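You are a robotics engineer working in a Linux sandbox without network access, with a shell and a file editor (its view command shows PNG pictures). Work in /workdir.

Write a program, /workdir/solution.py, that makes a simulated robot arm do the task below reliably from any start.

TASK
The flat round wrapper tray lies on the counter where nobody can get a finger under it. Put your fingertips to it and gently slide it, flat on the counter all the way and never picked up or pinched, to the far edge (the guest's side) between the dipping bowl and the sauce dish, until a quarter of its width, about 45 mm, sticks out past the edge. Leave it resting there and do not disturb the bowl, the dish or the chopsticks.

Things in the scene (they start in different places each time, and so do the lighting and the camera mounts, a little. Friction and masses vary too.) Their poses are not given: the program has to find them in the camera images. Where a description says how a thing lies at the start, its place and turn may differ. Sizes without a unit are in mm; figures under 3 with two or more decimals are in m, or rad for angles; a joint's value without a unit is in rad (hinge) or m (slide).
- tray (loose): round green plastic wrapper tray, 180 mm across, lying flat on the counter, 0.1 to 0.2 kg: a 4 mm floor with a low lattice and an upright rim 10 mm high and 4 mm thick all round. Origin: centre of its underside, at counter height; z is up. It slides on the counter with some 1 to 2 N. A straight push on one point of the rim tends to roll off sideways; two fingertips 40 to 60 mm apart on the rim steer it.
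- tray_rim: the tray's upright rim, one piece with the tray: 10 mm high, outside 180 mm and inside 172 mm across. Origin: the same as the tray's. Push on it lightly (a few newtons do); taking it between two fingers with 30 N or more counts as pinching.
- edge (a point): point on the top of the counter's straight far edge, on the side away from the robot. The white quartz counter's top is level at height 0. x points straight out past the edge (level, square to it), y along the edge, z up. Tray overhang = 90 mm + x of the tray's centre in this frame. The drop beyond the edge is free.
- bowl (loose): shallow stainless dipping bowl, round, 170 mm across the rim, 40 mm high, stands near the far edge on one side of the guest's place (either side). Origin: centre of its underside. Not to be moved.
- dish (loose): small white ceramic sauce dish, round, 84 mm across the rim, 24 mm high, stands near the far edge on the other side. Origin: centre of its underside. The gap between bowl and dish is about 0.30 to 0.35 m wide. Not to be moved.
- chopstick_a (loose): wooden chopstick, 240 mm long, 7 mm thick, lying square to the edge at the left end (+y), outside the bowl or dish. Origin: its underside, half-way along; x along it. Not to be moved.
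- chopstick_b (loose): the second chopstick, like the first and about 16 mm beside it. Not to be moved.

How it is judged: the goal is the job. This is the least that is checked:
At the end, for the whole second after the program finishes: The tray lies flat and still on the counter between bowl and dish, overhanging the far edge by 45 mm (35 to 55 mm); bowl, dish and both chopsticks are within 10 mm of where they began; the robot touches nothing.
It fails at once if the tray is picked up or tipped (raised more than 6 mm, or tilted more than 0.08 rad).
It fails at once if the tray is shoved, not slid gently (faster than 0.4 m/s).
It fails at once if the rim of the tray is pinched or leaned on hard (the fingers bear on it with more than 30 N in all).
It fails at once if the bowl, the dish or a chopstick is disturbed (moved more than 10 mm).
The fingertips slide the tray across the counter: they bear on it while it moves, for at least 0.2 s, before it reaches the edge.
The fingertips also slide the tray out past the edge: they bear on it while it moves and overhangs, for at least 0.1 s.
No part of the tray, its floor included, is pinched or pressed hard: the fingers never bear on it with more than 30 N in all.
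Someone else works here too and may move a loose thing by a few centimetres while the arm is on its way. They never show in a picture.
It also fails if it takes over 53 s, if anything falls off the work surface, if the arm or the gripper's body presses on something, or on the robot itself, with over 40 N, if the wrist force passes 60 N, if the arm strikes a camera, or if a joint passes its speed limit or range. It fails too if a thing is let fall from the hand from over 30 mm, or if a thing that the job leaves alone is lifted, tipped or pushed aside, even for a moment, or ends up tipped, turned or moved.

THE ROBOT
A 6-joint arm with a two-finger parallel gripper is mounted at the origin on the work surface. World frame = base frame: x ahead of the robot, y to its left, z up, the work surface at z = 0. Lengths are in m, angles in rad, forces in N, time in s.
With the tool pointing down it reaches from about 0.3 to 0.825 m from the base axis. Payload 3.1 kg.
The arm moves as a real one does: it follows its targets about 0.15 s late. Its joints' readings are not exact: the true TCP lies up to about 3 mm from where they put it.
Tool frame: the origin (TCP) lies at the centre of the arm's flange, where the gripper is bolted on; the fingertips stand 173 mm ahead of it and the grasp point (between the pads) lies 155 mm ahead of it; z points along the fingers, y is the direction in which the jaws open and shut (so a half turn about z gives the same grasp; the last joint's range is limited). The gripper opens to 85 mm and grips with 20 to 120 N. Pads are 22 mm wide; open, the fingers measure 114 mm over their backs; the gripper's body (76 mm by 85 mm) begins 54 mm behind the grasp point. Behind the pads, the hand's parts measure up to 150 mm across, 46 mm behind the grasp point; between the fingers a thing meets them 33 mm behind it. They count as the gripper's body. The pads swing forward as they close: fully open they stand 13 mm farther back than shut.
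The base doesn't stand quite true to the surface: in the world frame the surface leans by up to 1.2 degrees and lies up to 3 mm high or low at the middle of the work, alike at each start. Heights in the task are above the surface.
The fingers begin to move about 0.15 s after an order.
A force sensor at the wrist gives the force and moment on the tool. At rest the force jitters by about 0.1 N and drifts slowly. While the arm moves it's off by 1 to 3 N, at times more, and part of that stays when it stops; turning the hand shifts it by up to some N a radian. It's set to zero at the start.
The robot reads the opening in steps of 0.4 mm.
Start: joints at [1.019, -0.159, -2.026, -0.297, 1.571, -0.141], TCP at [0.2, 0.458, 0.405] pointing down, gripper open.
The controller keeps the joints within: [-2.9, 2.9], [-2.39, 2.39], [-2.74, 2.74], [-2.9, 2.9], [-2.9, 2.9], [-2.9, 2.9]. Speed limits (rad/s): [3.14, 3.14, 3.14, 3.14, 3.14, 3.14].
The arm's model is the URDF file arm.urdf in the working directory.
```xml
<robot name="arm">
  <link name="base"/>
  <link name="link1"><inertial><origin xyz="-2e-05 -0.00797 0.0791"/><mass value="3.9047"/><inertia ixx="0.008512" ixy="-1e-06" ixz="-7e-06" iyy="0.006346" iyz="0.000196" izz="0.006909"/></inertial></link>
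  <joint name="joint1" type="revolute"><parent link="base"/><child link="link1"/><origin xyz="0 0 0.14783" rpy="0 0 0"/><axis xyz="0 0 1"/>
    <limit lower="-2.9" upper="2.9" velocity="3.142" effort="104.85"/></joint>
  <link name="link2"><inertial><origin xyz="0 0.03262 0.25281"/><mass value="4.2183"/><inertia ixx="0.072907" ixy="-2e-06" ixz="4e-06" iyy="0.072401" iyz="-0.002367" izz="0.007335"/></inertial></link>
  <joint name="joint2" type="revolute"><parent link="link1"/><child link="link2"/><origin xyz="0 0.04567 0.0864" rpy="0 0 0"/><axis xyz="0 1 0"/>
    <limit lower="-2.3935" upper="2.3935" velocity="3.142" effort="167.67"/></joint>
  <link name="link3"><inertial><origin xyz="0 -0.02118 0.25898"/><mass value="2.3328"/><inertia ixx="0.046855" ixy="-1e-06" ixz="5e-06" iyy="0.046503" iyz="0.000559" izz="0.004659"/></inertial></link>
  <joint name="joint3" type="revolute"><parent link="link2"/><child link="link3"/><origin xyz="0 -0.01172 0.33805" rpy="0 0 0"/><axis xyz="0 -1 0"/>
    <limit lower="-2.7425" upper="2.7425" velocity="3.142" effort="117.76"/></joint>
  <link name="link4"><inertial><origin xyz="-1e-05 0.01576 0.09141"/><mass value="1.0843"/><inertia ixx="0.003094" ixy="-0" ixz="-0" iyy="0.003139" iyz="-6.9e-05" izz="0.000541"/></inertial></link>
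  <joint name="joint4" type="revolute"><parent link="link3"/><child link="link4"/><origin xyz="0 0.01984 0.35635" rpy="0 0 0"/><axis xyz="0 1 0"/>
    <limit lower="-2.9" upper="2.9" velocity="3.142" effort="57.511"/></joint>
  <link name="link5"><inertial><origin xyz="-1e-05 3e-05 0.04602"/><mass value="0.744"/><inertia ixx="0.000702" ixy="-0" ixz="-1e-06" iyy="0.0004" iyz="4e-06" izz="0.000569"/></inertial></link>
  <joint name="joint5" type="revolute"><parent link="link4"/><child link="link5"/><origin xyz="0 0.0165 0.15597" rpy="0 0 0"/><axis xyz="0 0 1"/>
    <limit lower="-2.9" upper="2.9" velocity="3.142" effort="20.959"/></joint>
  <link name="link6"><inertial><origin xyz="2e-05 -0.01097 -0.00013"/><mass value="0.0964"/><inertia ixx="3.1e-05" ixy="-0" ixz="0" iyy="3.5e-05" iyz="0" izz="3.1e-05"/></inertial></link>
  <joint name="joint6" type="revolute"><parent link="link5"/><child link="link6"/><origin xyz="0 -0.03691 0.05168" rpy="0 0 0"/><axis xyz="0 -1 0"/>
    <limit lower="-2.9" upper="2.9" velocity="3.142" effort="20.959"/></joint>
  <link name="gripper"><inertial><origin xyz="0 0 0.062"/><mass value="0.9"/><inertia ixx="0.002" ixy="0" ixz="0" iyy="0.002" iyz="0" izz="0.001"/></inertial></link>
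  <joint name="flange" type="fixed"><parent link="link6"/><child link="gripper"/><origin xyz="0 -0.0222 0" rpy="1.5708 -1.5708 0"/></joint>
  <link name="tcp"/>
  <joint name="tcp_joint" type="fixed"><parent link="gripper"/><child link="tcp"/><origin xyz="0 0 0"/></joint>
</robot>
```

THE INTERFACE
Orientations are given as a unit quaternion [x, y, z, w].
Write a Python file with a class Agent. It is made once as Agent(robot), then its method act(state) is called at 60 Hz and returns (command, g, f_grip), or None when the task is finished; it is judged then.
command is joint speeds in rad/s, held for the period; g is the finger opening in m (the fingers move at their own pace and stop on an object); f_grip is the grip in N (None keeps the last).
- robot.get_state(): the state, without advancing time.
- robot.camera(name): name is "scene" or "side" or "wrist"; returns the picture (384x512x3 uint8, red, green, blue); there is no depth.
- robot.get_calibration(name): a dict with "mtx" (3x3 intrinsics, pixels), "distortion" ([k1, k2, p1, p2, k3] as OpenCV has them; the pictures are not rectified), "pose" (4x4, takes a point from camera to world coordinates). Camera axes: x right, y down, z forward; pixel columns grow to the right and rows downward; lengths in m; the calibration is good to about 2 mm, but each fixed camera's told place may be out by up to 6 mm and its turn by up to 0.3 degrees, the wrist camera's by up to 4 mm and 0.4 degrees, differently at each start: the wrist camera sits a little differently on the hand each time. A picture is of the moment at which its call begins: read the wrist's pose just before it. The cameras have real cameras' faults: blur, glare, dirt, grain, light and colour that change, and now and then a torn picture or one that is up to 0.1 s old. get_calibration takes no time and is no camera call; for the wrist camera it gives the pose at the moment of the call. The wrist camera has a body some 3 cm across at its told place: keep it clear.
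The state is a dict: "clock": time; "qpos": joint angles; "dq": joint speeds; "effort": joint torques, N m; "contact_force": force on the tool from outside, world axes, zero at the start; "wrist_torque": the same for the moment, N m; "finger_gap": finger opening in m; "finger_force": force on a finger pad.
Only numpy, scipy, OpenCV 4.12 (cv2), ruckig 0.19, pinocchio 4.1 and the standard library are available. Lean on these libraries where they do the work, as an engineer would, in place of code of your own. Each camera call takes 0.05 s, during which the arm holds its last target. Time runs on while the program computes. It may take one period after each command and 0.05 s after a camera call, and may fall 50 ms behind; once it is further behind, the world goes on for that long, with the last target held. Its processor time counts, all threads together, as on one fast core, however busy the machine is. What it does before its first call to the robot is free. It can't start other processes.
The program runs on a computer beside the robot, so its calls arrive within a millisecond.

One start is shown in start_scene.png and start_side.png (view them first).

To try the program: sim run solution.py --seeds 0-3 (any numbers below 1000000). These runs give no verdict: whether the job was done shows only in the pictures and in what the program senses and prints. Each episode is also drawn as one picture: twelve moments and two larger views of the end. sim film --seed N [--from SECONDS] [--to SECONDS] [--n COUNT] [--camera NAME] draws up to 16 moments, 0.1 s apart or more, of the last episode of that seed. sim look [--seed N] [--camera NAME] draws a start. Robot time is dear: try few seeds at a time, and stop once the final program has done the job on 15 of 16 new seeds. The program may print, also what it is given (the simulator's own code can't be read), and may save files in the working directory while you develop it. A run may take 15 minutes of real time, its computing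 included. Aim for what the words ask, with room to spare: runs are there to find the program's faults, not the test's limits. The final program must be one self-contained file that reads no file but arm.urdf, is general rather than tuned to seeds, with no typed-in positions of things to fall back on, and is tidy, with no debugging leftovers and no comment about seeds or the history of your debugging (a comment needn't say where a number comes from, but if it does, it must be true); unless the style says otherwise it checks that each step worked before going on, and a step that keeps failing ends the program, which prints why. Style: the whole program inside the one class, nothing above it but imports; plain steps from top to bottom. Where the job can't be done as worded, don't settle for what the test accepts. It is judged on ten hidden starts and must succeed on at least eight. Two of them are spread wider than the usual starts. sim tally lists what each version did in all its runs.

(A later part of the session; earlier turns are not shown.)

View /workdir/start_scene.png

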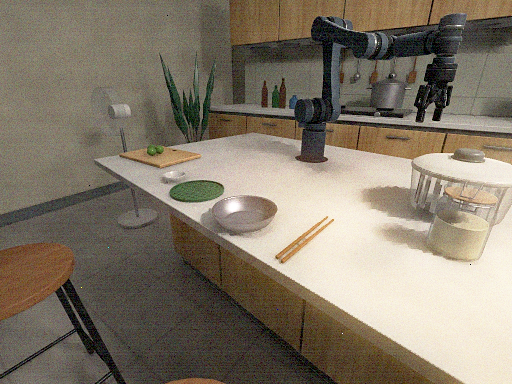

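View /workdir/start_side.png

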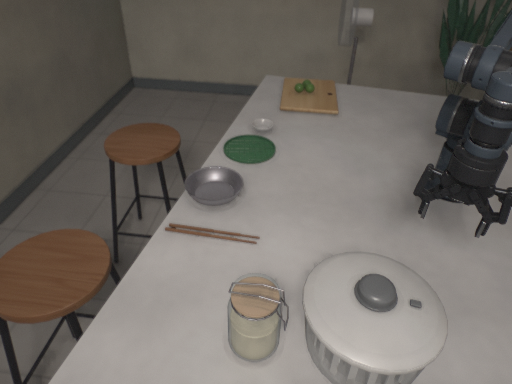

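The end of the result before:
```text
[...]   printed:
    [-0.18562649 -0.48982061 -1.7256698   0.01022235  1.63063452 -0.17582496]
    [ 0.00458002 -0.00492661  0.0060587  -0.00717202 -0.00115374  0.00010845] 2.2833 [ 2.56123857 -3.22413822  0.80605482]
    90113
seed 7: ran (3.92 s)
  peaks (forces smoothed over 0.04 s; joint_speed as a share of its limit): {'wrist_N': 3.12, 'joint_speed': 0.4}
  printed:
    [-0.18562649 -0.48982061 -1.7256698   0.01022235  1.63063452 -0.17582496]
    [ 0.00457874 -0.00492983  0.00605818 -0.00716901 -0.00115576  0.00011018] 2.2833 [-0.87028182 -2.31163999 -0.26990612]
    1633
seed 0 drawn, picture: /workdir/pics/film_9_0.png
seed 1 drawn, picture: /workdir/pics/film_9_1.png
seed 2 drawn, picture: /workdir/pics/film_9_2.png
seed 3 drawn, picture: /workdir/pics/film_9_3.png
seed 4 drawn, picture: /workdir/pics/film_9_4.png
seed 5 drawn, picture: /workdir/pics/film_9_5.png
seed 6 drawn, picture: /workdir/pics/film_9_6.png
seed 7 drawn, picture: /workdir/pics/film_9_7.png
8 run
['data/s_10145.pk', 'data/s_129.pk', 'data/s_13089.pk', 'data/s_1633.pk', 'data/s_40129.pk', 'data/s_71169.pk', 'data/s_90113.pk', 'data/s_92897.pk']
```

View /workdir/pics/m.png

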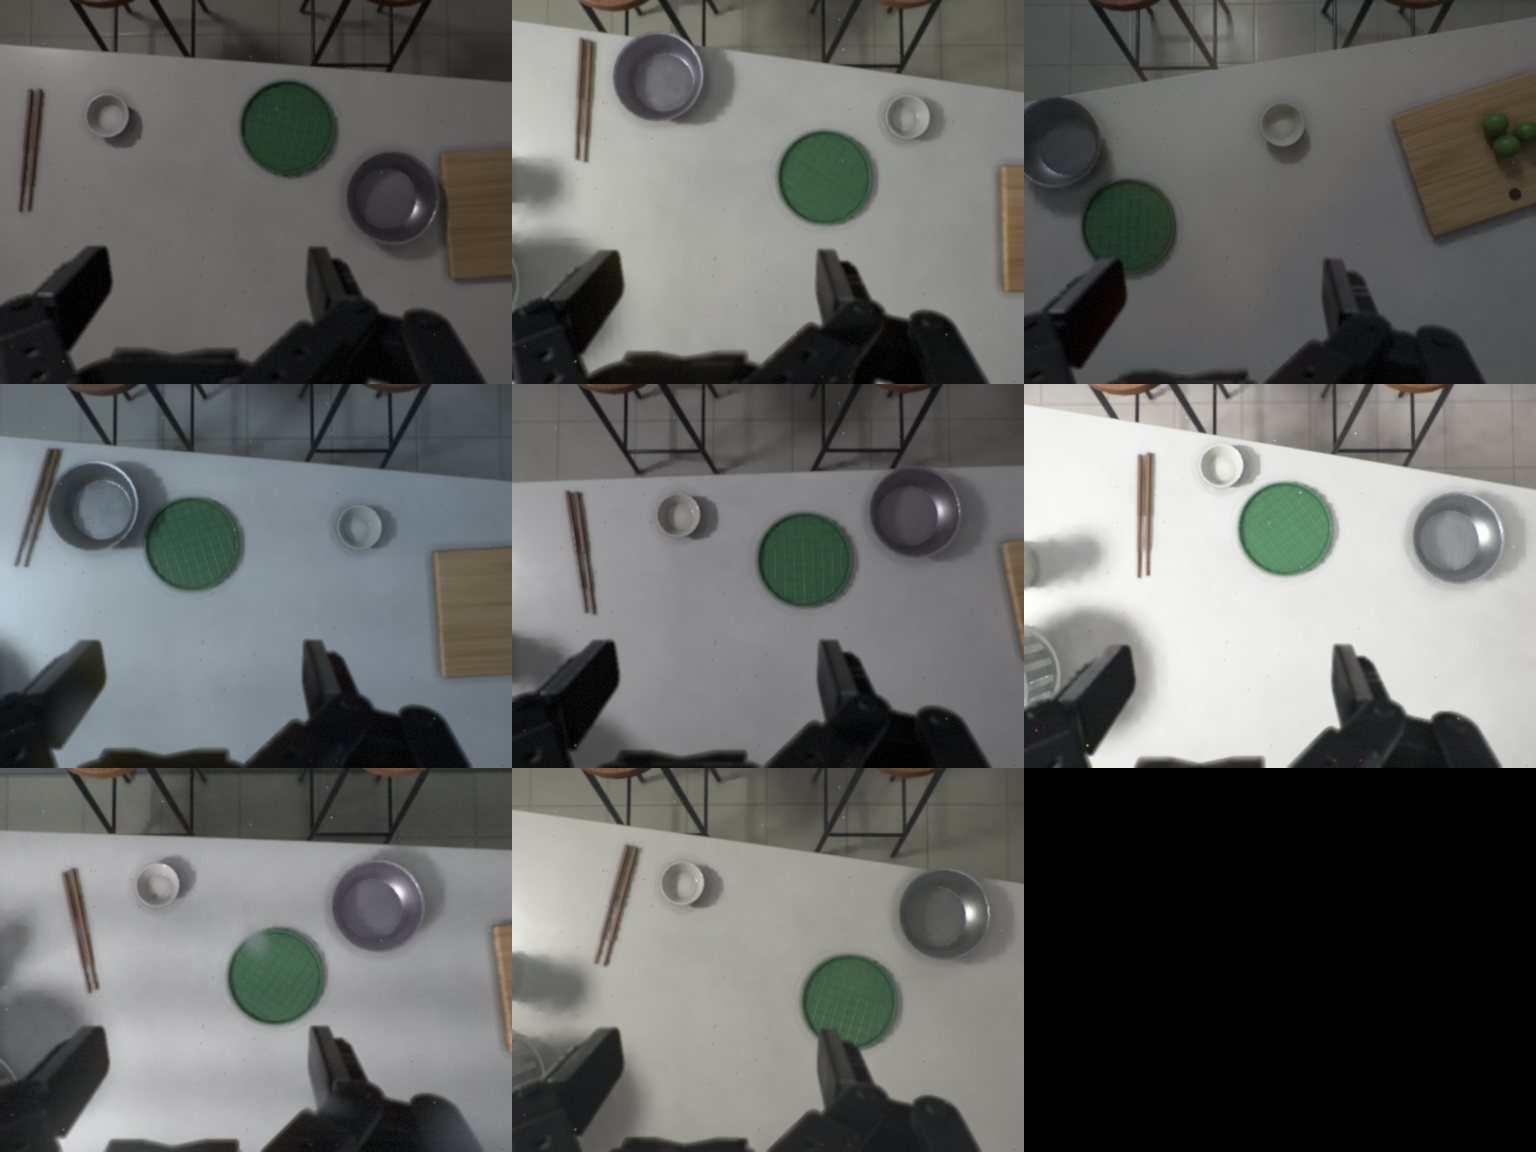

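```bash
cd /workdir; cat > off.py <<'E'
import cv2,numpy as np,pickle,glob,time
X0,Y0,C,NX,NY=0.15,-0.7,0.0025,360,560
def rect(s,h):
    T=np.linalg.inv(s['pose'])[:3]
    H=T@np.array([[C,0,X0],[0,C,Y0],[0,0,h],[0,0,1]])
    u,v=cv2.initUndistortRectifyMap(s['mtx'],s['distortion'],np.linalg.inv(H),np.eye(3),(NX,NY),cv2.CV_32FC1)
    return cv2.remap(cv2.GaussianBlur(s['img'].astype('f4'),(0,0),0.7),u,v,cv2.INTER_LINEAR,borderMode=cv2.BORDER_REPLICATE),(u>2)&(u<509)&(v>2)&(v<381)
def grad(s,h):
    im,ok=rect(s,h);g=np.log(im.mean(2)+10)
    gx,gy=cv2.Sobel(g,-1,1,0)/8,cv2.Sobel(g,-1,0,1)/8
    w=ok/np.sqrt(gx**2+gy**2+0.015**2);return gx*w,gy*w
def ring(s,r,h):
    gx,gy=grad(s,h);n=int(r/C)+4;y,x=np.mgrid[-n:n+1,-n:n+1];a=np.arctan2(y,x);k=np.exp(-0.5*((np.hypot(x,y)-r/C)/0.8)**2);k/=k.sum()
    return cv2.filter2D(gx*gx-gy*gy,-1,k*np.cos(2*a))+cv2.filter2D(2*gx*gy,-1,k*np.sin(2*a))
def pk(m):
    _,v,_,l=cv2.minMaxLoc(m);m=m.copy();cv2.circle(m,l,16,0,-1);return '(%4.0f %4.0f) %.2f/%.2f'%((X0+l[0]*C)*1e3,(Y0+l[1]*C)*1e3,v,m.max())
rows=[]
for f in sorted(glob.glob('data/s_*')):
    D=pickle.load(open(f,'rb'));print(f)
    for nm,r,h in(('tray',.089,.01),('bowl',.085,.04),('dish',.042,.024)):
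        print(' ',nm,*[pk(ring(D[i],r,h)) for i in range(5)],sep=' | ')
    rows.append(np.hstack([(lambda a:a[0]*a[1][...,None])(rect(D[i],0.0)).transpose(1,0,2)[::-1,::-1,::-1][:300] for i in(2,3,4)]))
cv2.imwrite('pics/m.png',np.vstack([rows[i] for i in (0,2,3,5)]))
E
python3 off.py
```

View /workdir/pics/m.png

```text
data/s_10145.pk
  | tray | ( 638  -75) 0.78/0.49 | ( 625  -67) 0.90/0.75 | ( 638  -77) 0.73/0.43 | ( 625  -67) 0.89/0.76 | ( 622  -85) 0.91/0.86
  | bowl | ( 680  -30) 0.85/0.47 | ( 620  -17) 0.91/0.76 | ( 680  -30) 0.85/0.46 | ( 620  -17) 0.90/0.76 | ( 618  -85) 0.90/0.85
  | dish | ( 650  260) 0.50/0.40 | ( 222  525) 0.80/0.46 | ( 650  260) 0.51/0.40 | ( 222  525) 0.81/0.46 | ( 650  255) 0.66/0.54
data/s_129.pk
  | tray | ( 535 -125) 0.72/0.59 | ( 532 -117) 0.92/0.67 | ( 535 -125) 0.72/0.57 | ( 532 -117) 0.92/0.67 | ( 535 -127) 0.96/0.85
  | bowl | ( 585  -72) 0.83/0.73 | ( 530  -67) 0.92/0.67 | ( 585  -72) 0.82/0.72 | ( 532  -67) 0.92/0.67 | ( 532 -122) 0.96/0.84
  | dish | ( 620 -312) 0.50/0.49 | ( 282  428) 0.68/0.48 | ( 620 -312) 0.50/0.47 | ( 282  428) 0.67/0.50 | ( 645 -310) 0.69/0.61
data/s_13089.pk
  | tray | ( 473  270) 0.74/0.73 | ( 442  273) 0.86/0.75 | ( 473  270) 0.74/0.73 | ( 442  273) 0.86/0.76 | ( 440  265) 0.77/0.58
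  | bowl | ( 538  290) 0.63/0.57 | ( 445  308) 0.85/0.75 | ( 538  290) 0.63/0.55 | ( 445  308) 0.85/0.75 | ( 442  253) 0.77/0.59
  | dish | ( 560  385) 0.56/0.50 | ( 632  -30) 0.65/0.51 | ( 560  385) 0.58/0.50 | ( 632  -30) 0.67/0.51 | ( 632  -27) 0.68/0.50
data/s_1633.pk
  | tray | ( 565  103) 0.79/0.67 | ( 648  250) 0.80/0.79 | ( 565  103) 0.79/0.68 | ( 648  250) 0.81/0.78 | ( 568  100) 0.89/0.78
  | bowl | ( 625  143) 0.73/0.73 | ( 640  285) 0.80/0.79 | ( 635  285) 0.75/0.72 | ( 640  285) 0.81/0.78 | ( 562   93) 0.88/0.78
  | dish | ( 880  -65) 0.56/0.48 | ( 227  552) 0.78/0.51 | ( 880  -65) 0.56/0.45 | ( 227  552) 0.78/0.53 | ( 600 -240) 0.67/0.61
data/s_40129.pk
  | tray | ( 540  -90) 0.80/0.49 | ( 540  -90) 0.79/0.67 | ( 540  -90) 0.80/0.49 | ( 540  -90) 0.80/0.67 | ( 538  -87) 0.95/0.80
  | bowl | ( 610  -27) 0.91/0.55 | ( 535  -37) 0.81/0.68 | ( 610  -27) 0.91/0.55 | ( 535  -37) 0.81/0.68 | ( 535  -85) 0.95/0.79
  | dish | ( 628  153) 0.54/0.43 | ( 378  565) 0.49/0.48 | ( 628  153) 0.56/0.43 | ( 378  565) 0.49/0.47 | ( 622  148) 0.75/0.53
data/s_71169.pk
  | tray | ( 588  -40) 0.82/0.46 | ( 598  -15) 0.94/0.70 | ( 588  -40) 0.82/0.46 | ( 598  -15) 0.94/0.70 | ( 598  -27) 0.95/0.85
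  | bowl | ( 648   15) 0.87/0.53 | ( 592   33) 0.94/0.71 | ( 648   15) 0.86/0.54 | ( 592   33) 0.94/0.71 | ( 592  -27) 0.95/0.85
  | dish | ( 708   80) 0.73/0.45 | ( 272  342) 0.80/0.51 | ( 708   80) 0.75/0.44 | ( 272  342) 0.81/0.51 | ( 712   60) 0.67/0.53
data/s_90113.pk
  | tray | ( 480  -55) 0.77/0.63 | ( 475  -45) 0.82/0.71 | ( 480  -55) 0.80/0.65 | ( 475  -45) 0.86/0.67 | ( 478  -57) 0.90/0.86
  | bowl | ( 552    3) 0.89/0.68 | ( 475    5) 0.82/0.72 | ( 552    0) 0.87/0.62 | ( 478    5) 0.86/0.67 | ( 478  -55) 0.91/0.87
  | dish | ( 653  163) 0.61/0.57 | ( 650  168) 0.60/0.52 | ( 708  168) 0.59/0.55 | ( 648  170) 0.58/0.52 | ( 650  165) 0.67/0.55
data/s_92897.pk
  | tray | ( 448 -150) 0.80/0.49 | ( 438 -155) 0.91/0.67 | ( 448 -150) 0.79/0.49 | ( 438 -155) 0.91/0.67 | ( 430 -175) 0.80/0.78
  | bowl | ( 518  -87) 0.89/0.50 | ( 440 -102) 0.91/0.67 | ( 518  -87) 0.89/0.50 | ( 440 -102) 0.91/0.67 | ( 432 -167) 0.80/0.78
  | dish | ( 662  155) 0.53/0.50 | ( 230  368) 0.79/0.53 | ( 662  155) 0.52/0.49 | ( 230  368) 0.80/0.53 | ( 642  108) 0.66/0.53
[ WARN:0@2.658] global loadsave.cpp:1063 imwrite_ Unsupported depth image for selected encoder is fallbacked to CV_8U.
```

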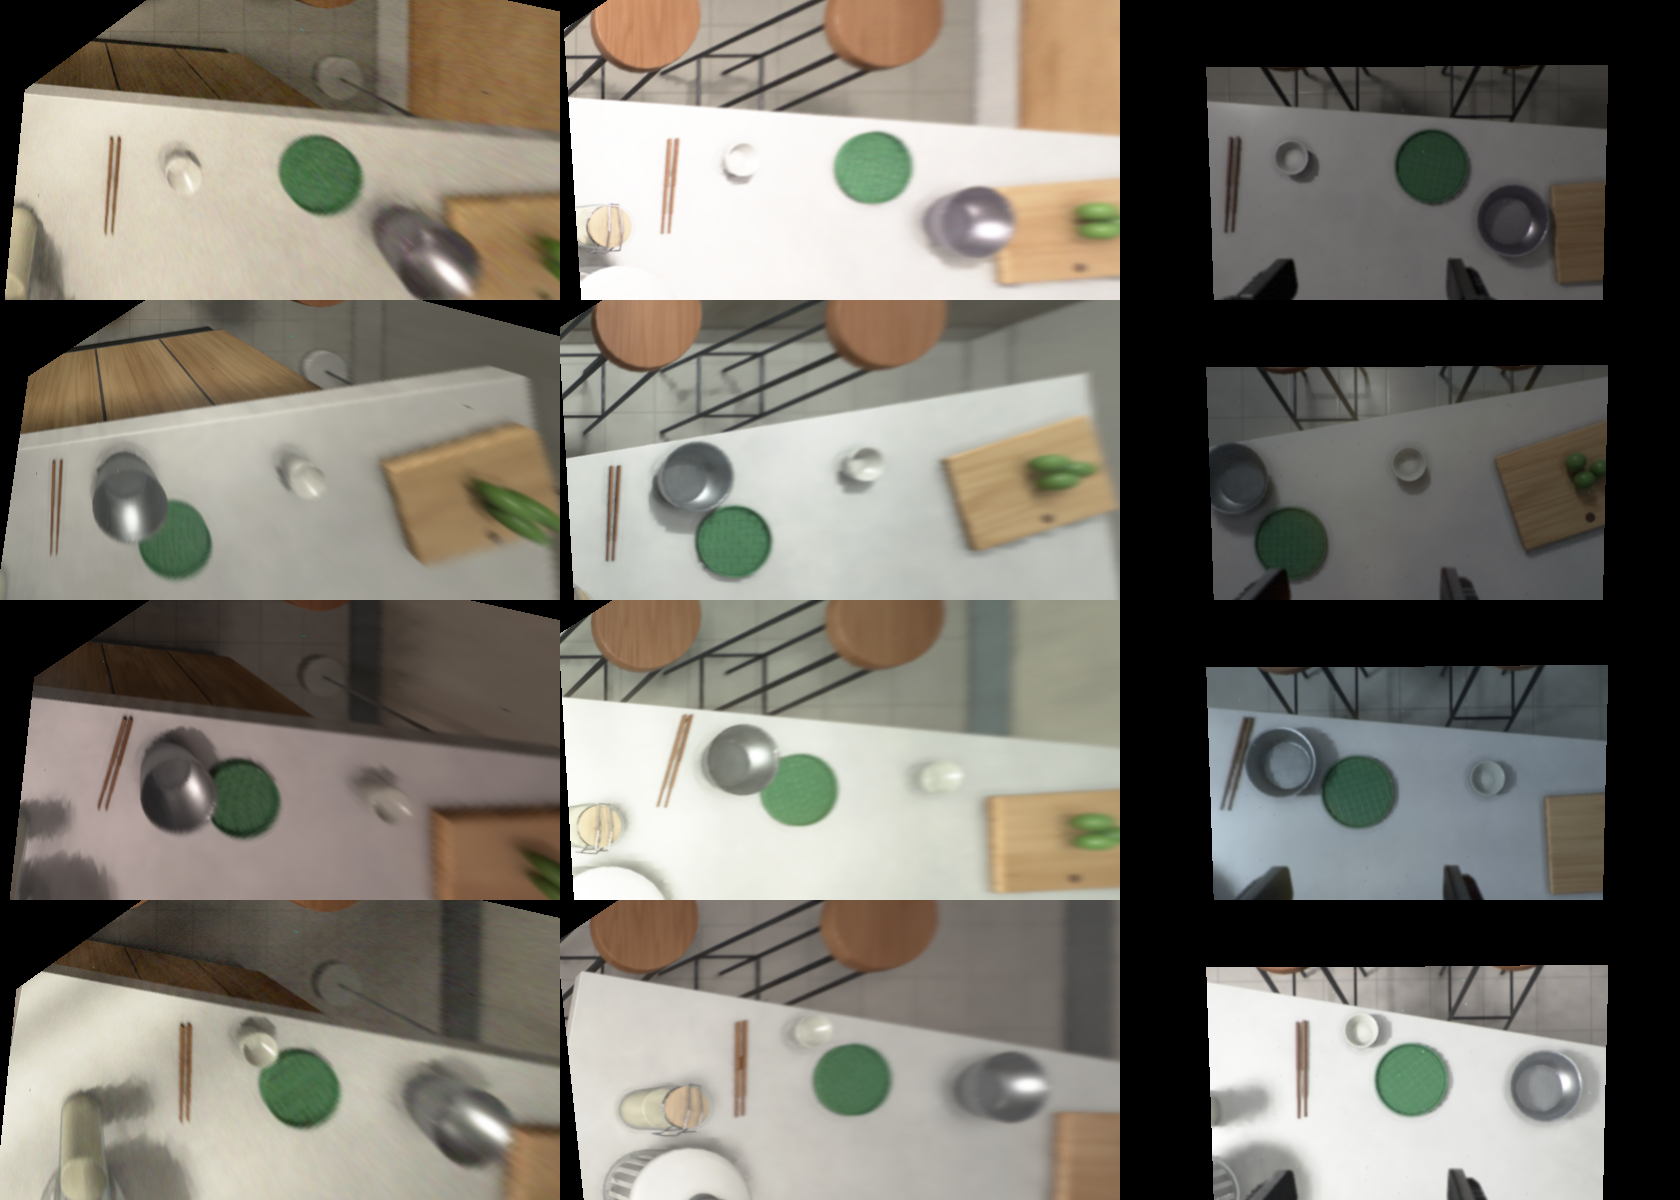

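```bash
cd /workdir; cat > solution.py <<'E'
import cv2
import numpy as np
import pinocchio as pin
from ruckig import InputParameter, Ruckig, Synchronization, Trajectory
from scipy import ndimage
from scipy.optimize import least_squares


class Agent:
    """Slides the tray to the counter's far edge with two spread fingertips.

    Each round looks down from above, plans a route clear of the other things and pushes
    the tray along it from behind. The job is done when a look finds the overhang right.
    Steps that take time are generators that yield one joint speed command per period.

    A "stance" places the downward hand behind a tray centre:
    [centre x, centre y, heading of the push, distance behind the centre, fingertip z].
    """

    DT = 1 / 60
    LAST_PUSH_START = 43.0

    TRAY_RADIUS, TRAY_HEIGHT = 0.090, 0.010
    BOWL_RADIUS, BOWL_HEIGHT = 0.085, 0.040
    DISH_RADIUS, DISH_HEIGHT = 0.042, 0.024
    OVERHANG = 0.045
    GOOD_ERROR, ALLOWED_ERROR = 0.004, 0.010
    STOP_SHORT = 0.014      # a long push leaves this much for a last, measured one

    OPEN_GAP, PUSH_GAP, GRIP = 0.085, 0.052, 20.0
    FINGER_LENGTH = 0.169   # flange to fingertips at PUSH_GAP
    CONTACT = 0.011 + np.sqrt(TRAY_RADIUS ** 2 - (PUSH_GAP / 2) ** 2)  # pad corners on the rim
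    TIP_CLEARANCE = 0.0035  # fingertips above the counter while pushing
    STROKE = 0.075          # the counter leans, so its height is felt again after this far
    HOVER = 0.07

    CELL = 0.0025           # top-down maps: columns run along x and rows along y
    MAP_ORIGIN = np.array([0.1, -0.75])
    MAP_SIZE = (380, 600)

    def __init__(self, robot):
        self.robot = robot
        self.model = pin.buildModelFromUrdf("arm.urdf")
        self.data = self.model.createData()
        self.tcp = self.model.getFrameId("tcp")
        self.grid = self.MAP_ORIGIN + self.CELL * np.dstack(np.meshgrid(*map(np.arange, self.MAP_SIZE)))
        self.state = None
        self.q = None                     # joint targets
        self.gap = self.OPEN_GAP
        self.stance = None
        self.level = 0.0                  # z of the counter where it was last touched
        self.level_doubt = 0.014
        self.sight_error = np.zeros(2)    # seen minus felt tray centre, along and across the push
        self.views = self.tray = self.bowl = self.dish = self.room = None
        self.outward = self.along = self.edge = None
        self.steps = self.run()

    def act(self, state):
        self.state = state
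        speeds = next(self.steps, None)
        return None if speeds is None else (speeds, self.gap, self.GRIP)

    # ---------------------------------------------------------------- the job

    def run(self):
        yield from self.wait(0.4)
        self.q = np.array(self.state["qpos"])
        failures = 0
        while failures < 4:
            try:
                if self.tray is None:
                    self.spot_tray()
                yield from self.survey(failures)

                error = self.overhang() - self.OVERHANG
                late = self.state["clock"] > self.LAST_PUSH_START
                if late or (self.between() and error > -self.GOOD_ERROR):
                    done = self.between() and abs(error) < self.ALLOWED_ERROR
                    outcome = "Done" if done else "Failed, out of time" if late else "Failed, too far out"
                    print(f"{outcome}: the tray overhangs by {1000 * self.overhang():.1f} mm.")
                    return

                route = self.plan_route()
                route = yield from self.approach(route)
                yield from self.push(route)
            except RuntimeError as trouble:
                failures += 1
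                print(f"At {self.state['clock']:.1f} s: {trouble}.")
            yield from self.withdraw()
        print("Failed: giving up after the troubles above.")

    def spot_tray(self):
        """Find the tray roughly in a fixed camera, to know where to look."""
        score, centre = max((self.match_tray(self.look(name)) for name in ("side", "scene")),
                            key=lambda match: match[0])
        if score < 0.5:
            raise RuntimeError("the fixed cameras do not see the tray")
        self.tray = centre

    def survey(self, failures):
        """Look straight down on the tray and measure everything in that one view."""
        close = failures == 0 and self.edge is not None
        spot = self.tray - [0.035 if close else 0.02, 0.0]
        spot[1] += 0.03 * failures * (-1) ** failures  # a new angle on glare and dirt
        downward = np.array([[0.0, -1, 0], [-1, 0, 0], [0, 0, -1]])
        camera = pin.SE3(downward, np.append(spot, 0.48 if close else 0.70))
        mount = self.forward(self.state["qpos"]).actInv(pin.SE3(self.robot.get_calibration("wrist")["pose"]))
        self.gap = self.OPEN_GAP
        yield from self.move_joints(self.inverse(camera * mount.inverse()))

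        self.views = {name: self.look(name) for name in ("side", "scene", "wrist")}
        self.tray = None
        self.tray = self.find_tray(self.views["wrist"])
        self.find_edge()
        self.find_bowl_and_dish()
        self.map_room()

    def plan_route(self):
        """Choose the tray's route: one or two straight legs, with room for tray and fingers."""
        middle = np.mean(self.gap_ends())
        sideways = self.tray @ self.along
        lanes = [middle, sideways] if abs(sideways - middle) < 0.03 else [middle]
        depth = self.edge + self.OVERHANG - self.TRAY_RADIUS
        if len(lanes) == 1 or depth - self.tray @ self.outward > 0.035:
            depth -= self.STOP_SHORT
        goals = [depth * self.outward + lane * self.along for lane in lanes]
        routes = [np.array([self.tray, goal]) for goal in goals]
        for turn in np.radians(np.arange(-130, 131, 10)):
            direction = np.cos(turn) * self.outward + np.sin(turn) * self.along
            routes += [np.array([self.tray, self.tray + length * direction, goals[0]])
                       for length in np.arange(0.03, 0.3, 0.03)]
        costs = [self.route_cost(route) for route in routes]
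        if np.isinf(min(costs)):
            raise RuntimeError("there is no clear route to the edge")
        return routes[np.argmin(costs)]

    def approach(self, route):
        """Set the fingertips down behind the tray. Returns the route as seen from there."""
        heading = self.heading(route[1] - route[0])
        stance = np.array([*route[0], heading, self.CONTACT + 0.02, self.level + self.HOVER])
        self.gap = self.PUSH_GAP
        yield from self.move_joints(self.inverse(self.hand_pose(stance)), settle=0.0)
        self.stance = stance
        yield from self.move_hand(0.12, z=self.level + self.level_doubt + self.TRAY_HEIGHT + 0.004)
        yield from self.wait(0.1)

        self.check_bowl_and_dish()
        self.tray = self.find_tray(self.look("wrist")) - self.turn(heading) @ self.sight_error
        if np.linalg.norm(self.tray - route[0]) > 0.014:
            raise RuntimeError("the tray has been moved")
        yield from self.move_hand(0.05, centre=self.tray, behind=self.CONTACT + 0.012)
        yield from self.touch_counter()
        return route + self.tray - route[0]

    def push(self, route):
        """Push along each leg in strokes, going round behind the tray at a corner."""
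        for leg, (start, end) in enumerate(zip(route, route[1:])):
            length = np.linalg.norm(end - start)
            if leg > 0:
                yield from self.move_hand(0.05, behind=self.CONTACT + 0.008)
                yield from self.move_hand(0.05, z=self.level + 0.008)
                yield from self.move_hand(0.10, heading=self.heading(end - start))
                yield from self.touch_counter()
            seated = start + (end - start) * min(1.0, 0.008 / length)
            yield from self.move_hand(0.02, centre=seated, behind=self.CONTACT, limit=12.0)
            stops = np.linspace(start, end, int(np.ceil(length / self.STROKE)) + 1)[1:]
            for stroke, stop in enumerate(stops):
                if stroke > 0:
                    yield from self.move_hand(0.05, behind=self.CONTACT + 0.002)
                    yield from self.touch_counter()
                    yield from self.move_hand(0.02, behind=self.CONTACT)
                yield from self.move_hand(0.06, centre=stop, limit=12.0)
                yield from self.wait(0.35)
                self.check_tray_follows()

    def touch_counter(self):
        """Feel for the counter with the fingertips, then raise them just clear of it."""
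        yield from self.move_hand(0.03, z=self.level + self.level_doubt, limit=8.0)
        yield from self.wait(0.2)
        resting = self.state["contact_force"][2]
        while self.state["contact_force"][2] - resting < 4.0:
            if self.stance[4] < self.level - self.level_doubt - 0.006:
                raise RuntimeError("the fingertips do not find the counter")
            self.stance[4] -= 0.007 * self.DT
            yield self.step_to(self.inverse(self.hand_pose(self.stance)))
        self.level = self.forward(self.state["qpos"]).translation[2] - self.FINGER_LENGTH
        self.level_doubt = self.TIP_CLEARANCE
        self.stance[4] = self.level
        yield from self.move_hand(0.05, z=self.level + self.TIP_CLEARANCE)
        yield from self.wait(0.1)

    def check_tray_follows(self):
        """The tray must sit against both fingertips; what offset remains is the camera's."""
        self.tray = self.find_tray(self.look("wrist"))
        offset = self.tray - self.stance[:2]
        if np.linalg.norm(offset) > 0.012:
            raise RuntimeError("the tray does not follow the fingertips")
        self.sight_error = self.turn(self.stance[2]).T @ offset

    def check_bowl_and_dish(self):
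        """Compare the fixed cameras' pictures of bowl and dish with those of the survey."""
        for name in ("side", "scene"):
            shots = self.views[name], self.look(name)
            for centre, radius, height in ((self.bowl, self.BOWL_RADIUS, self.BOWL_HEIGHT),
                                           (self.dish, self.DISH_RADIUS, self.DISH_HEIGHT)):
                then, now = (self.top_view(shot, height)[0].mean(axis=2) for shot in shots)
                cell = tuple((centre - self.MAP_ORIGIN) / self.CELL)
                size, search = int(2.4 * radius / self.CELL), 28
                match = cv2.matchTemplate(cv2.getRectSubPix(now, (size + 2 * search,) * 2, cell),
                                          cv2.getRectSubPix(then, (size, size), cell), cv2.TM_CCOEFF_NORMED)
                _, best, _, place = cv2.minMaxLoc(match)
                shift = self.CELL * np.linalg.norm(np.subtract(place, search))
                if shift > 0.01 and best > max(0.85, match[search, search] + 0.05):
                    raise RuntimeError("the bowl or the dish has been moved")

    def withdraw(self):
        """Back off from the rim before rising, so that the tray is not dragged up."""
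        if self.stance is not None:
            yield from self.move_hand(0.05, behind=max(self.stance[3], self.CONTACT + 0.01))
            yield from self.move_hand(0.2, z=self.level + self.HOVER)
            self.stance = None

    # ---------------------------------------------------------------- layout

    def overhang(self):
        return self.tray @ self.outward - self.edge + self.TRAY_RADIUS

    def gap_ends(self):
        """Where the gap between bowl and dish begins and ends along the edge."""
        bowl, dish = self.bowl @ self.along, self.dish @ self.along
        side = np.sign(dish - bowl)
        return sorted([bowl + side * self.BOWL_RADIUS, dish - side * self.DISH_RADIUS])

    def between(self):
        low, high = self.gap_ends()
        return low + self.TRAY_RADIUS < self.tray @ self.along < high - self.TRAY_RADIUS

    def route_cost(self, route):
        """Length plus penalties for corners and tight spots; infinite if it cannot be pushed."""
        legs = np.diff(route, axis=0)
        headings = [self.heading(leg) for leg in legs]
        stances = []
        for start, end, heading in zip(route, route[1:], headings):
            stances += [[*start, heading, self.CONTACT + 0.02], [*start, heading, self.CONTACT],
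                        [*end, heading, self.CONTACT]]
        path = np.linspace(stances[:-1], stances[1:], 25).reshape(-1, 4)
        centres = path[:, :2]
        ahead = np.column_stack([np.cos(path[:, 2]), np.sin(path[:, 2])])
        hand = centres - path[:, 3:] * ahead
        spread = (self.PUSH_GAP / 2 + 0.012) * ahead[:, ::-1] * [-1, 1]
        tray_room = self.room_at(centres) - self.TRAY_RADIUS
        finger_room = self.room_at(np.vstack([hand + spread, hand - spread])).min() - 0.018
        reach = np.linalg.norm(hand, axis=1)
        if (tray_room.min() < min(0.015, tray_room[0] - 0.002) or finger_room < 0.008
                or reach.min() < 0.27 or reach.max() > 0.82 or np.abs(headings).max() > 2.3
                or (centres @ self.outward).max() > self.edge - 0.03):
            return np.inf
        tight = max(0.0, min(0.04, tray_room[0]) - tray_room.min()) + max(0.0, 0.03 - finger_room)
        grazing = np.maximum(0.0, min(0.04, tray_room[0] + 0.02) - tray_room[1::len(stances) - 1]).mean()
        return (np.linalg.norm(legs, axis=1).sum() + 0.08 * (len(legs) - 1) + 0.03 * np.ptp(headings)
                + 10 * tight + 5 * grazing)

    def room_at(self, points):
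        cells = (points - self.MAP_ORIGIN) / self.CELL
        return ndimage.map_coordinates(self.room, cells.T[::-1], order=1)

    @staticmethod
    def heading(vector):
        return np.arctan2(vector[1], vector[0])

    @staticmethod
    def turn(angle):
        return np.array([[np.cos(angle), -np.sin(angle)], [np.sin(angle), np.cos(angle)]])

    # ---------------------------------------------------------------- vision

    def look(self, name):
        """Calibration and log image; the median of three pictures drops a torn one."""
        shot = dict(self.robot.get_calibration(name))
        a, b, c = (self.robot.camera(name) for _ in range(3))
        median = np.maximum(np.minimum(a, b), np.minimum(np.maximum(a, b), c))
        shot["image"] = np.log(cv2.GaussianBlur(median.astype(np.float32), (0, 0), 0.7) + 10)
        return shot

    def top_view(self, shot, height):
        """The picture mapped onto a plane above the counter, and which cells it covers."""
        cell_to_world = np.array([[self.CELL, 0, self.MAP_ORIGIN[0]], [0, self.CELL, self.MAP_ORIGIN[1]],
                                  [0, 0, self.level + height], [0, 0, 1]])
        to_camera = np.linalg.inv(shot["pose"])[:3]
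        u, v = cv2.initUndistortRectifyMap(shot["mtx"], shot["distortion"],
                                           np.linalg.inv(to_camera @ cell_to_world),
                                           np.eye(3), self.MAP_SIZE, cv2.CV_32FC1)
        depth = self.grid @ to_camera[2, :2] + to_camera[2, 2:] @ [self.level + height, 1]
        view = cv2.remap(shot["image"], u, v, cv2.INTER_LINEAR, borderMode=cv2.BORDER_REPLICATE)
        return view, self.in_picture(shot, u, v) & (depth > 0)

    def profiles(self, shot, points):
        """The picture along rows of world points, and which rows lie wholly inside it."""
        local = (points.reshape(-1, 3) - shot["pose"][:3, 3]) @ shot["pose"][:3, :3]
        pixels, _ = cv2.projectPoints(local, np.zeros(3), np.zeros(3), shot["mtx"], shot["distortion"])
        u, v = cv2.split(pixels.reshape(*points.shape[:2], 2).astype(np.float32))
        return cv2.remap(shot["image"], u, v, cv2.INTER_LINEAR), self.in_picture(shot, u, v).all(axis=1)

    @staticmethod
    def in_picture(shot, u, v):
        rows, columns = shot["image"].shape[:2]
        return (u > 2) & (u < columns - 3) & (v > 2) & (v < rows - 3)

    @staticmethod
    def greenness(image):
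        return image[..., 1] - (image[..., 0] + image[..., 2]) / 2

    def gradients(self, shot, height):
        """Top-down brightness gradients, of near unit length wherever there is an outline."""
        view, seen = self.top_view(shot, height)
        gy, gx = np.gradient(view.mean(axis=2))
        weight = seen / np.sqrt(gx ** 2 + gy ** 2 + 0.015 ** 2)
        return gx * weight, gy * weight

    def polar_patch(self, radius):
        half = int(radius / self.CELL) + 1
        y, x = np.mgrid[-half:half + 1, -half:half + 1] * self.CELL
        return np.hypot(x, y), np.arctan2(y, x)

    def peak(self, score):
        cell = np.unravel_index(np.argmax(score), score.shape)
        return score[cell], self.grid[cell].copy()

    def match_tray(self, shot):
        """Score and centre of the best tray-sized circle with green inside and none outside."""
        view, seen = self.top_view(shot, self.TRAY_HEIGHT)
        green = (seen & (self.greenness(view) > 0.2)).astype(np.float32)
        outside = self.polar_patch(self.TRAY_RADIUS + 0.025)[0] - self.TRAY_RADIUS
        disc, surround = outside < 0, (outside > 0) & (outside < 0.025)
        return self.peak(cv2.filter2D(green, -1, (disc * (outside > -0.025) - 1.0 * surround)
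                                      / np.sum(disc & (outside > -0.025))))

    def find_tray(self, shot):
        """Fit a circle to the outline where the green tray meets a brighter background."""
        score, guess = self.match_tray(shot)
        angles = np.radians(np.arange(0, 360, 2))
        rays = np.column_stack([np.cos(angles), np.sin(angles)])
        radii = self.TRAY_RADIUS + np.linspace(-0.01, 0.01, 61)
        wall_in_sight = rays @ (shot["pose"][:2, 3] - guess) > self.TRAY_RADIUS
        points = np.zeros((len(rays), len(radii), 3))
        points[..., :2] = guess + rays[:, None] * radii[:, None]
        points[..., 2] = self.level + np.where(wall_in_sight, 0.0, self.TRAY_HEIGHT)[:, None]
        colours, usable = self.profiles(shot, points)
        green, red = self.greenness(colours), colours[..., 0]
        usable &= (green[:, 0] > 0.2) & (green[:, -1] < 0.2) & (red[:, -1] > red[:, 0] + 0.2)
        rise = ndimage.gaussian_filter1d(np.exp(red), 2, axis=1, order=1)
        outline = (guess + rays * radii[rise.argmax(axis=1), None])[usable]
        if score < 0.15 or len(outline) < 20:
            raise RuntimeError("the wrist camera does not see the tray")

        def misfit(circle):
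            off_circle = np.linalg.norm(outline - circle[:2], axis=1) - circle[2]
            return np.append(off_circle, 0.3 * (circle[2] - self.TRAY_RADIUS))

        fit = least_squares(misfit, [*guess, self.TRAY_RADIUS], loss="cauchy", f_scale=0.001)
        if np.mean(np.abs(fit.fun) < 0.002) < 0.6 or abs(fit.x[2] - self.TRAY_RADIUS) > 0.009:
            raise RuntimeError("the green outline does not fit the tray")
        return fit.x[:2]

    def find_edge(self):
        """Find the long straight step from bright counter to darker floor beyond the tray."""
        angles = np.radians(np.arange(-40, 40.1, 0.5))
        distances = np.arange(0.0, 0.5, self.CELL)
        votes = 0
        for name, slack in (("wrist", 1), ("side", 7)):
            gx, _ = self.gradients(self.views[name], 0.0)
            strong = np.abs(gx) > 0.4
            points, weights = self.grid[strong] - self.tray, -gx[strong]
            lines = [np.histogram(points @ [np.cos(a), np.sin(a)], len(distances), (0.0, 0.5), weights=weights)[0]
                     for a in angles]
            votes = votes + ndimage.maximum_filter(ndimage.gaussian_filter1d(lines, 1.0), slack)
        row, column = np.unravel_index(np.argmax(votes), votes.shape)
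        outward, along = self.turn(angles[row]).T
        foot = self.tray + distances[column] * outward

        stations, offsets = np.arange(-0.4, 0.4, 0.005), np.linspace(-0.015, 0.015, 91)
        points = np.full((len(stations), len(offsets), 3), self.level)
        points[..., :2] = foot + stations[:, None, None] * along + offsets[:, None] * outward
        colours, usable = self.profiles(self.views["wrist"], points)
        usable &= self.greenness(colours).max(axis=1) < 0.2
        rise = ndimage.gaussian_filter1d(np.exp(colours).mean(axis=2), 2, axis=1, order=1)
        stations, steps = stations[usable], offsets[rise.argmin(axis=1)][usable]
        if len(steps) < 40:
            raise RuntimeError("the counter's edge is out of sight")
        fit = least_squares(lambda line: line[0] + line[1] * stations - steps, [np.median(steps), 0.0],
                            loss="cauchy", f_scale=0.001)
        if np.sum(np.abs(fit.fun) < 0.0015) < 35:
            raise RuntimeError("the counter's edge is not clear in the picture")
        self.outward, self.along = self.turn(angles[row] - np.arctan(fit.x[1])).T
        self.edge = (foot + fit.x[0] * outward) @ self.outward

    def find_bowl_and_dish(self):
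        """Find the two rims on the counter, clear of the tray and a guest's place apart."""
        inside = self.edge - self.grid @ self.outward
        from_tray = np.linalg.norm(self.grid - self.tray, axis=2) - self.TRAY_RADIUS
        possible = (inside > 0.01) & (inside < 0.35)
        self.bowl = self.find_rim("bowl", self.BOWL_RADIUS, self.BOWL_HEIGHT,
                                  possible & (from_tray > 0.6 * self.BOWL_RADIUS))
        gap = np.abs((self.grid - self.bowl) @ self.along) - self.BOWL_RADIUS - self.DISH_RADIUS
        self.dish = self.find_rim("dish", self.DISH_RADIUS, self.DISH_HEIGHT,
                                  possible & (from_tray > 0.6 * self.DISH_RADIUS) & (gap > 0.18) & (gap < 0.5))

    def find_rim(self, label, radius, height, possible):
        """Centre of the level circle whose outline the three cameras best agree on."""
        distance, angle = self.polar_patch(radius + 0.008)
        ring = np.exp(-0.5 * ((distance - radius) / 0.002) ** 2)
        ring /= ring.sum()
        total = 0
        for name, weight, slack in (("wrist", 0.6, 1), ("side", 0.2, 9), ("scene", 0.2, 13)):
            gx, gy = self.gradients(self.views[name], height)
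            radial = (cv2.filter2D(gx * gx - gy * gy, -1, ring * np.cos(2 * angle))
                      + cv2.filter2D(2 * gx * gy, -1, ring * np.sin(2 * angle)))
            total = total + weight * cv2.dilate(radial, np.ones((slack, slack), np.uint8))
        score, centre = self.peak(total * possible)
        if score < 0.33:
            raise RuntimeError(f"the {label} cannot be found")
        return centre

    def map_room(self):
        """Map the distance to the nearest obstacle: bowl, dish, or wood such as the chopsticks."""
        on_counter = self.grid @ self.outward < self.edge
        wood = {}
        for name, shot in self.views.items():
            view, seen = self.top_view(shot, 0.005)
            warmth = view[..., 0] - view[..., 2]
            seen &= on_counter
            wood[name] = seen & (warmth > np.median(warmth[seen]) + 0.2) & (view[..., 0] > view[..., 1])
        blocked = wood["wrist"] & ndimage.maximum_filter(wood["side"] | wood["scene"], 11)
        blocked &= np.linalg.norm(self.grid - self.tray, axis=2) > self.TRAY_RADIUS
        blocked |= np.linalg.norm(self.grid - self.bowl, axis=2) < self.BOWL_RADIUS
        blocked |= np.linalg.norm(self.grid - self.dish, axis=2) < self.DISH_RADIUS
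        self.room = self.CELL * cv2.distanceTransform(np.uint8(~blocked), cv2.DIST_L2, cv2.DIST_MASK_PRECISE)

    # ---------------------------------------------------------------- motion

    def forward(self, q):
        pin.framesForwardKinematics(self.model, self.data, np.asarray(q))
        return self.data.oMf[self.tcp].copy()

    def inverse(self, pose):
        q = self.q.copy()
        for _ in range(200):
            now = self.forward(q)
            error = np.append(pose.translation - now.translation, pin.log3(pose.rotation @ now.rotation.T))
            if np.linalg.norm(error) < 1e-6 and np.all(np.abs(q) < self.model.upperPositionLimit - 0.03):
                return q
            jacobian = pin.computeFrameJacobian(self.model, self.data, q, self.tcp, pin.LOCAL_WORLD_ALIGNED)
            step = np.linalg.solve(jacobian.T @ jacobian + 1e-6 * np.eye(6), jacobian.T @ error)
            q += step * 0.2 / max(0.2, np.abs(step).max())
        raise RuntimeError("the arm cannot reach there")

    def hand_pose(self, stance):
        x, y, heading, behind, z = stance
        position = [x - behind * np.cos(heading), y - behind * np.sin(heading), z + self.FINGER_LENGTH]
        return pin.SE3(pin.rpy.rpyToMatrix(np.pi, 0.0, heading), np.array(position))

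    def step_to(self, q):
        speeds, self.q = (q - self.q) / self.DT, q
        return speeds

    def wait(self, seconds):
        for _ in range(round(seconds / self.DT)):
            yield np.zeros(6)

    def glide(self, start, end, speed, acceleration):
        """Points of a smooth straight move from rest to rest, one per period."""
        move, trajectory = InputParameter(len(start)), Trajectory(len(start))
        move.current_position, move.target_position = start, end
        move.max_velocity, move.max_acceleration, move.max_jerk = speed, acceleration, 10 * acceleration
        move.synchronization = Synchronization.Phase
        Ruckig(len(start)).calculate(move, trajectory)
        for time in np.arange(0.0, trajectory.duration, self.DT):
            yield np.array(trajectory.at_time(min(time + self.DT, trajectory.duration))[0])

    def move_joints(self, target, settle=0.15):
        for q in self.glide(self.q, target, np.full(6, 1.3), np.full(6, 2.5)):
            yield self.step_to(q)
        yield from self.wait(settle)

    def move_hand(self, speed, centre=(None, None), heading=None, behind=None, z=None, limit=np.inf):
        """Change the given parts of the stance; stop if the force grows by more than the limit."""
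        target = [old if new is None else new for old, new in zip(self.stance, (*centre, heading, behind, z))]
        scale = np.array([1, 1, 1 / self.CONTACT, 1, 1])
        resting = np.array(self.state["contact_force"])
        for stance in self.glide(self.stance, target, speed * scale, max(0.25, 4 * speed) * scale):
            if np.linalg.norm(self.state["contact_force"] - resting) > limit:
                raise RuntimeError("the fingers meet too much force")
            speeds = self.step_to(self.inverse(self.hand_pose(stance)))
            self.stance = stance
            yield speeds
E
cat > off.py <<'E'
import cv2,numpy as np,pickle,glob,time
from solution import Agent
np.set_printoptions(precision=3,suppress=True)
class R:
    def get_calibration(s,n): return s.D[n]
    def camera(s,n): return s.D[n]['img']
def draw(a,route):
    v,ok=a.top_view(a.views['wrist'],0.02);v=(np.exp(v)-10)*ok[...,None];v=np.ascontiguousarray(np.clip(v*200/np.percentile(v[ok],90),0,255).astype('u1')[...,::-1])
    P=lambda p:tuple(np.round((p-a.MAP_ORIGIN)/a.CELL).astype(int).tolist())
    v[(a.room>0)&(a.room<0.003)]=(0,0,255)
    cv2.line(v,P(a.edge*a.outward-a.along),P(a.edge*a.outward+a.along),(255,0,0))
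    for p in route: cv2.circle(v,P(p),36,(0,255,255))
    for p,q in zip(route,route[1:]): cv2.line(v,P(p),P(q),(0,255,255))
    return v.transpose(1,0,2)[::-1,::-1][40:320,60:540]
if __name__=='__main__':
  ims=[]
  for f in sorted(glob.glob('data/s_*')):
    D=pickle.load(open(f,'rb'));r=R();r.D={d['name']:d for d in D};a=Agent(r)
    op=a.peak
    def pk(s):
        v,c=op(s);print('   peak %.2f / %.2f'%(v,(s*(np.linalg.norm(a.grid-c,axis=2)>.05)).max()),c,end='');return v,c
    a.peak=pk
    t=time.process_time();a.spot_tray();a.views={n:a.look(n) for n in r.D};a.tray=a.find_tray(a.views['wrist']);a.find_edge();a.find_bowl_and_dish();a.map_room();t1=time.process_time();route=a.plan_route()
    print('\n',f,t1-t,time.process_time()-t1,a.overhang(),np.diff(a.gap_ends()));ims.append(draw(a,route))
  ims.append(ims[0]*0)
  cv2.imwrite('pics/m.png',np.vstack([np.hstack(ims[i:i+3]) for i in (0,3,6)]))
E
python3 off.py
```

View /workdir/pics/m.png

```text
   peak 0.92 / 0.27 [ 0.627 -0.068]   peak 0.70 / 0.26 [ 0.622 -0.09 ]   peak 0.92 / 0.04 [ 0.63 -0.08]   peak 0.74 / 0.32 [ 0.498 -0.268]   peak 0.58 / 0.17 [0.65  0.255]
 data/s_10145.pk 0.34472489100000003 0.020625082000000017 -0.03714531759990533 [0.405]
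   peak 0.88 / 0.30 [ 0.532 -0.117]   peak 0.72 / 0.13 [ 0.522 -0.137]   peak 0.90 / 0.05 [ 0.535 -0.127]   peak 0.77 / 0.36 [0.718 0.182]   peak 0.49 / 0.28 [ 0.642 -0.31 ]
 data/s_129.pk 0.337947993 0.02129397200000005 -0.1325490648833316 [0.371]
   peak 0.95 / 0.29 [0.445 0.275]   peak 0.70 / 0.22 [0.47 0.27]   peak 0.78 / 0.18 [0.44 0.27]   peak 0.56 / 0.33 [0.595 0.393]   peak 0.64 / 0.18 [ 0.632 -0.027]
 data/s_13089.pk 0.3386091119999999 0.018830163000000066 -0.18450886623709647 [0.293]
   peak 0.83 / 0.27 [0.573 0.113]   peak 0.73 / 0.24 [0.57  0.108]   peak 0.87 / 0.05 [0.568 0.103]   peak 0.77 / 0.38 [0.632 0.28 ]   peak 0.52 / 0.20 [ 0.595 -0.215]
 data/s_1633.pk 0.3424503470000002 0.018971291999999806 -0.089480422366885 [0.369]
   peak 0.84 / 0.18 [ 0.537 -0.093]   peak 0.82 / 0.17 [ 0.55  -0.083]   peak 0.90 / 0.04 [ 0.537 -0.09 ]   peak 0.68 / 0.45 [ 0.622 -0.29 ]   peak 0.64 / 0.21 [0.622 0.147]
 data/s_40129.pk 0.33375971100000035 0.01877135299999999 -0.0827078961122186 [0.31]
   peak 0.91 / 0.11 [ 0.598 -0.015]   peak 0.81 / 0.08 [ 0.59  -0.037]   peak 0.91 / 0.04 [ 0.598 -0.03 ]   peak 0.74 / 0.38 [ 0.578 -0.345]   peak 0.61 / 0.16 [0.718 0.09 ]
 data/s_71169.pk 0.33756962199999974 0.0187280620000001 -0.06955553644411269 [0.325]
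   peak 0.89 / 0.23 [ 0.475 -0.045]   peak 0.86 / 0.17 [ 0.488 -0.05 ]   peak 0.78 / 0.13 [ 0.478 -0.055]   peak 0.78 / 0.44 [ 0.608 -0.242]   peak 0.63 / 0.24 [0.65  0.165]
 data/s_90113.pk 0.3562195589999999 0.01889839300000018 -0.17455355014877286 [0.282]
   peak 0.91 / 0.14 [ 0.438 -0.155]   peak 0.79 / 0.16 [ 0.448 -0.15 ]   peak 0.77 / 0.15 [ 0.427 -0.172]   peak 0.70 / 0.28 [ 0.588 -0.345]   peak 0.57 / 0.18 [0.655 0.143]
 data/s_92897.pk 0.33776918 0.02039108200000017 -0.18824141577034983 [0.365]
```

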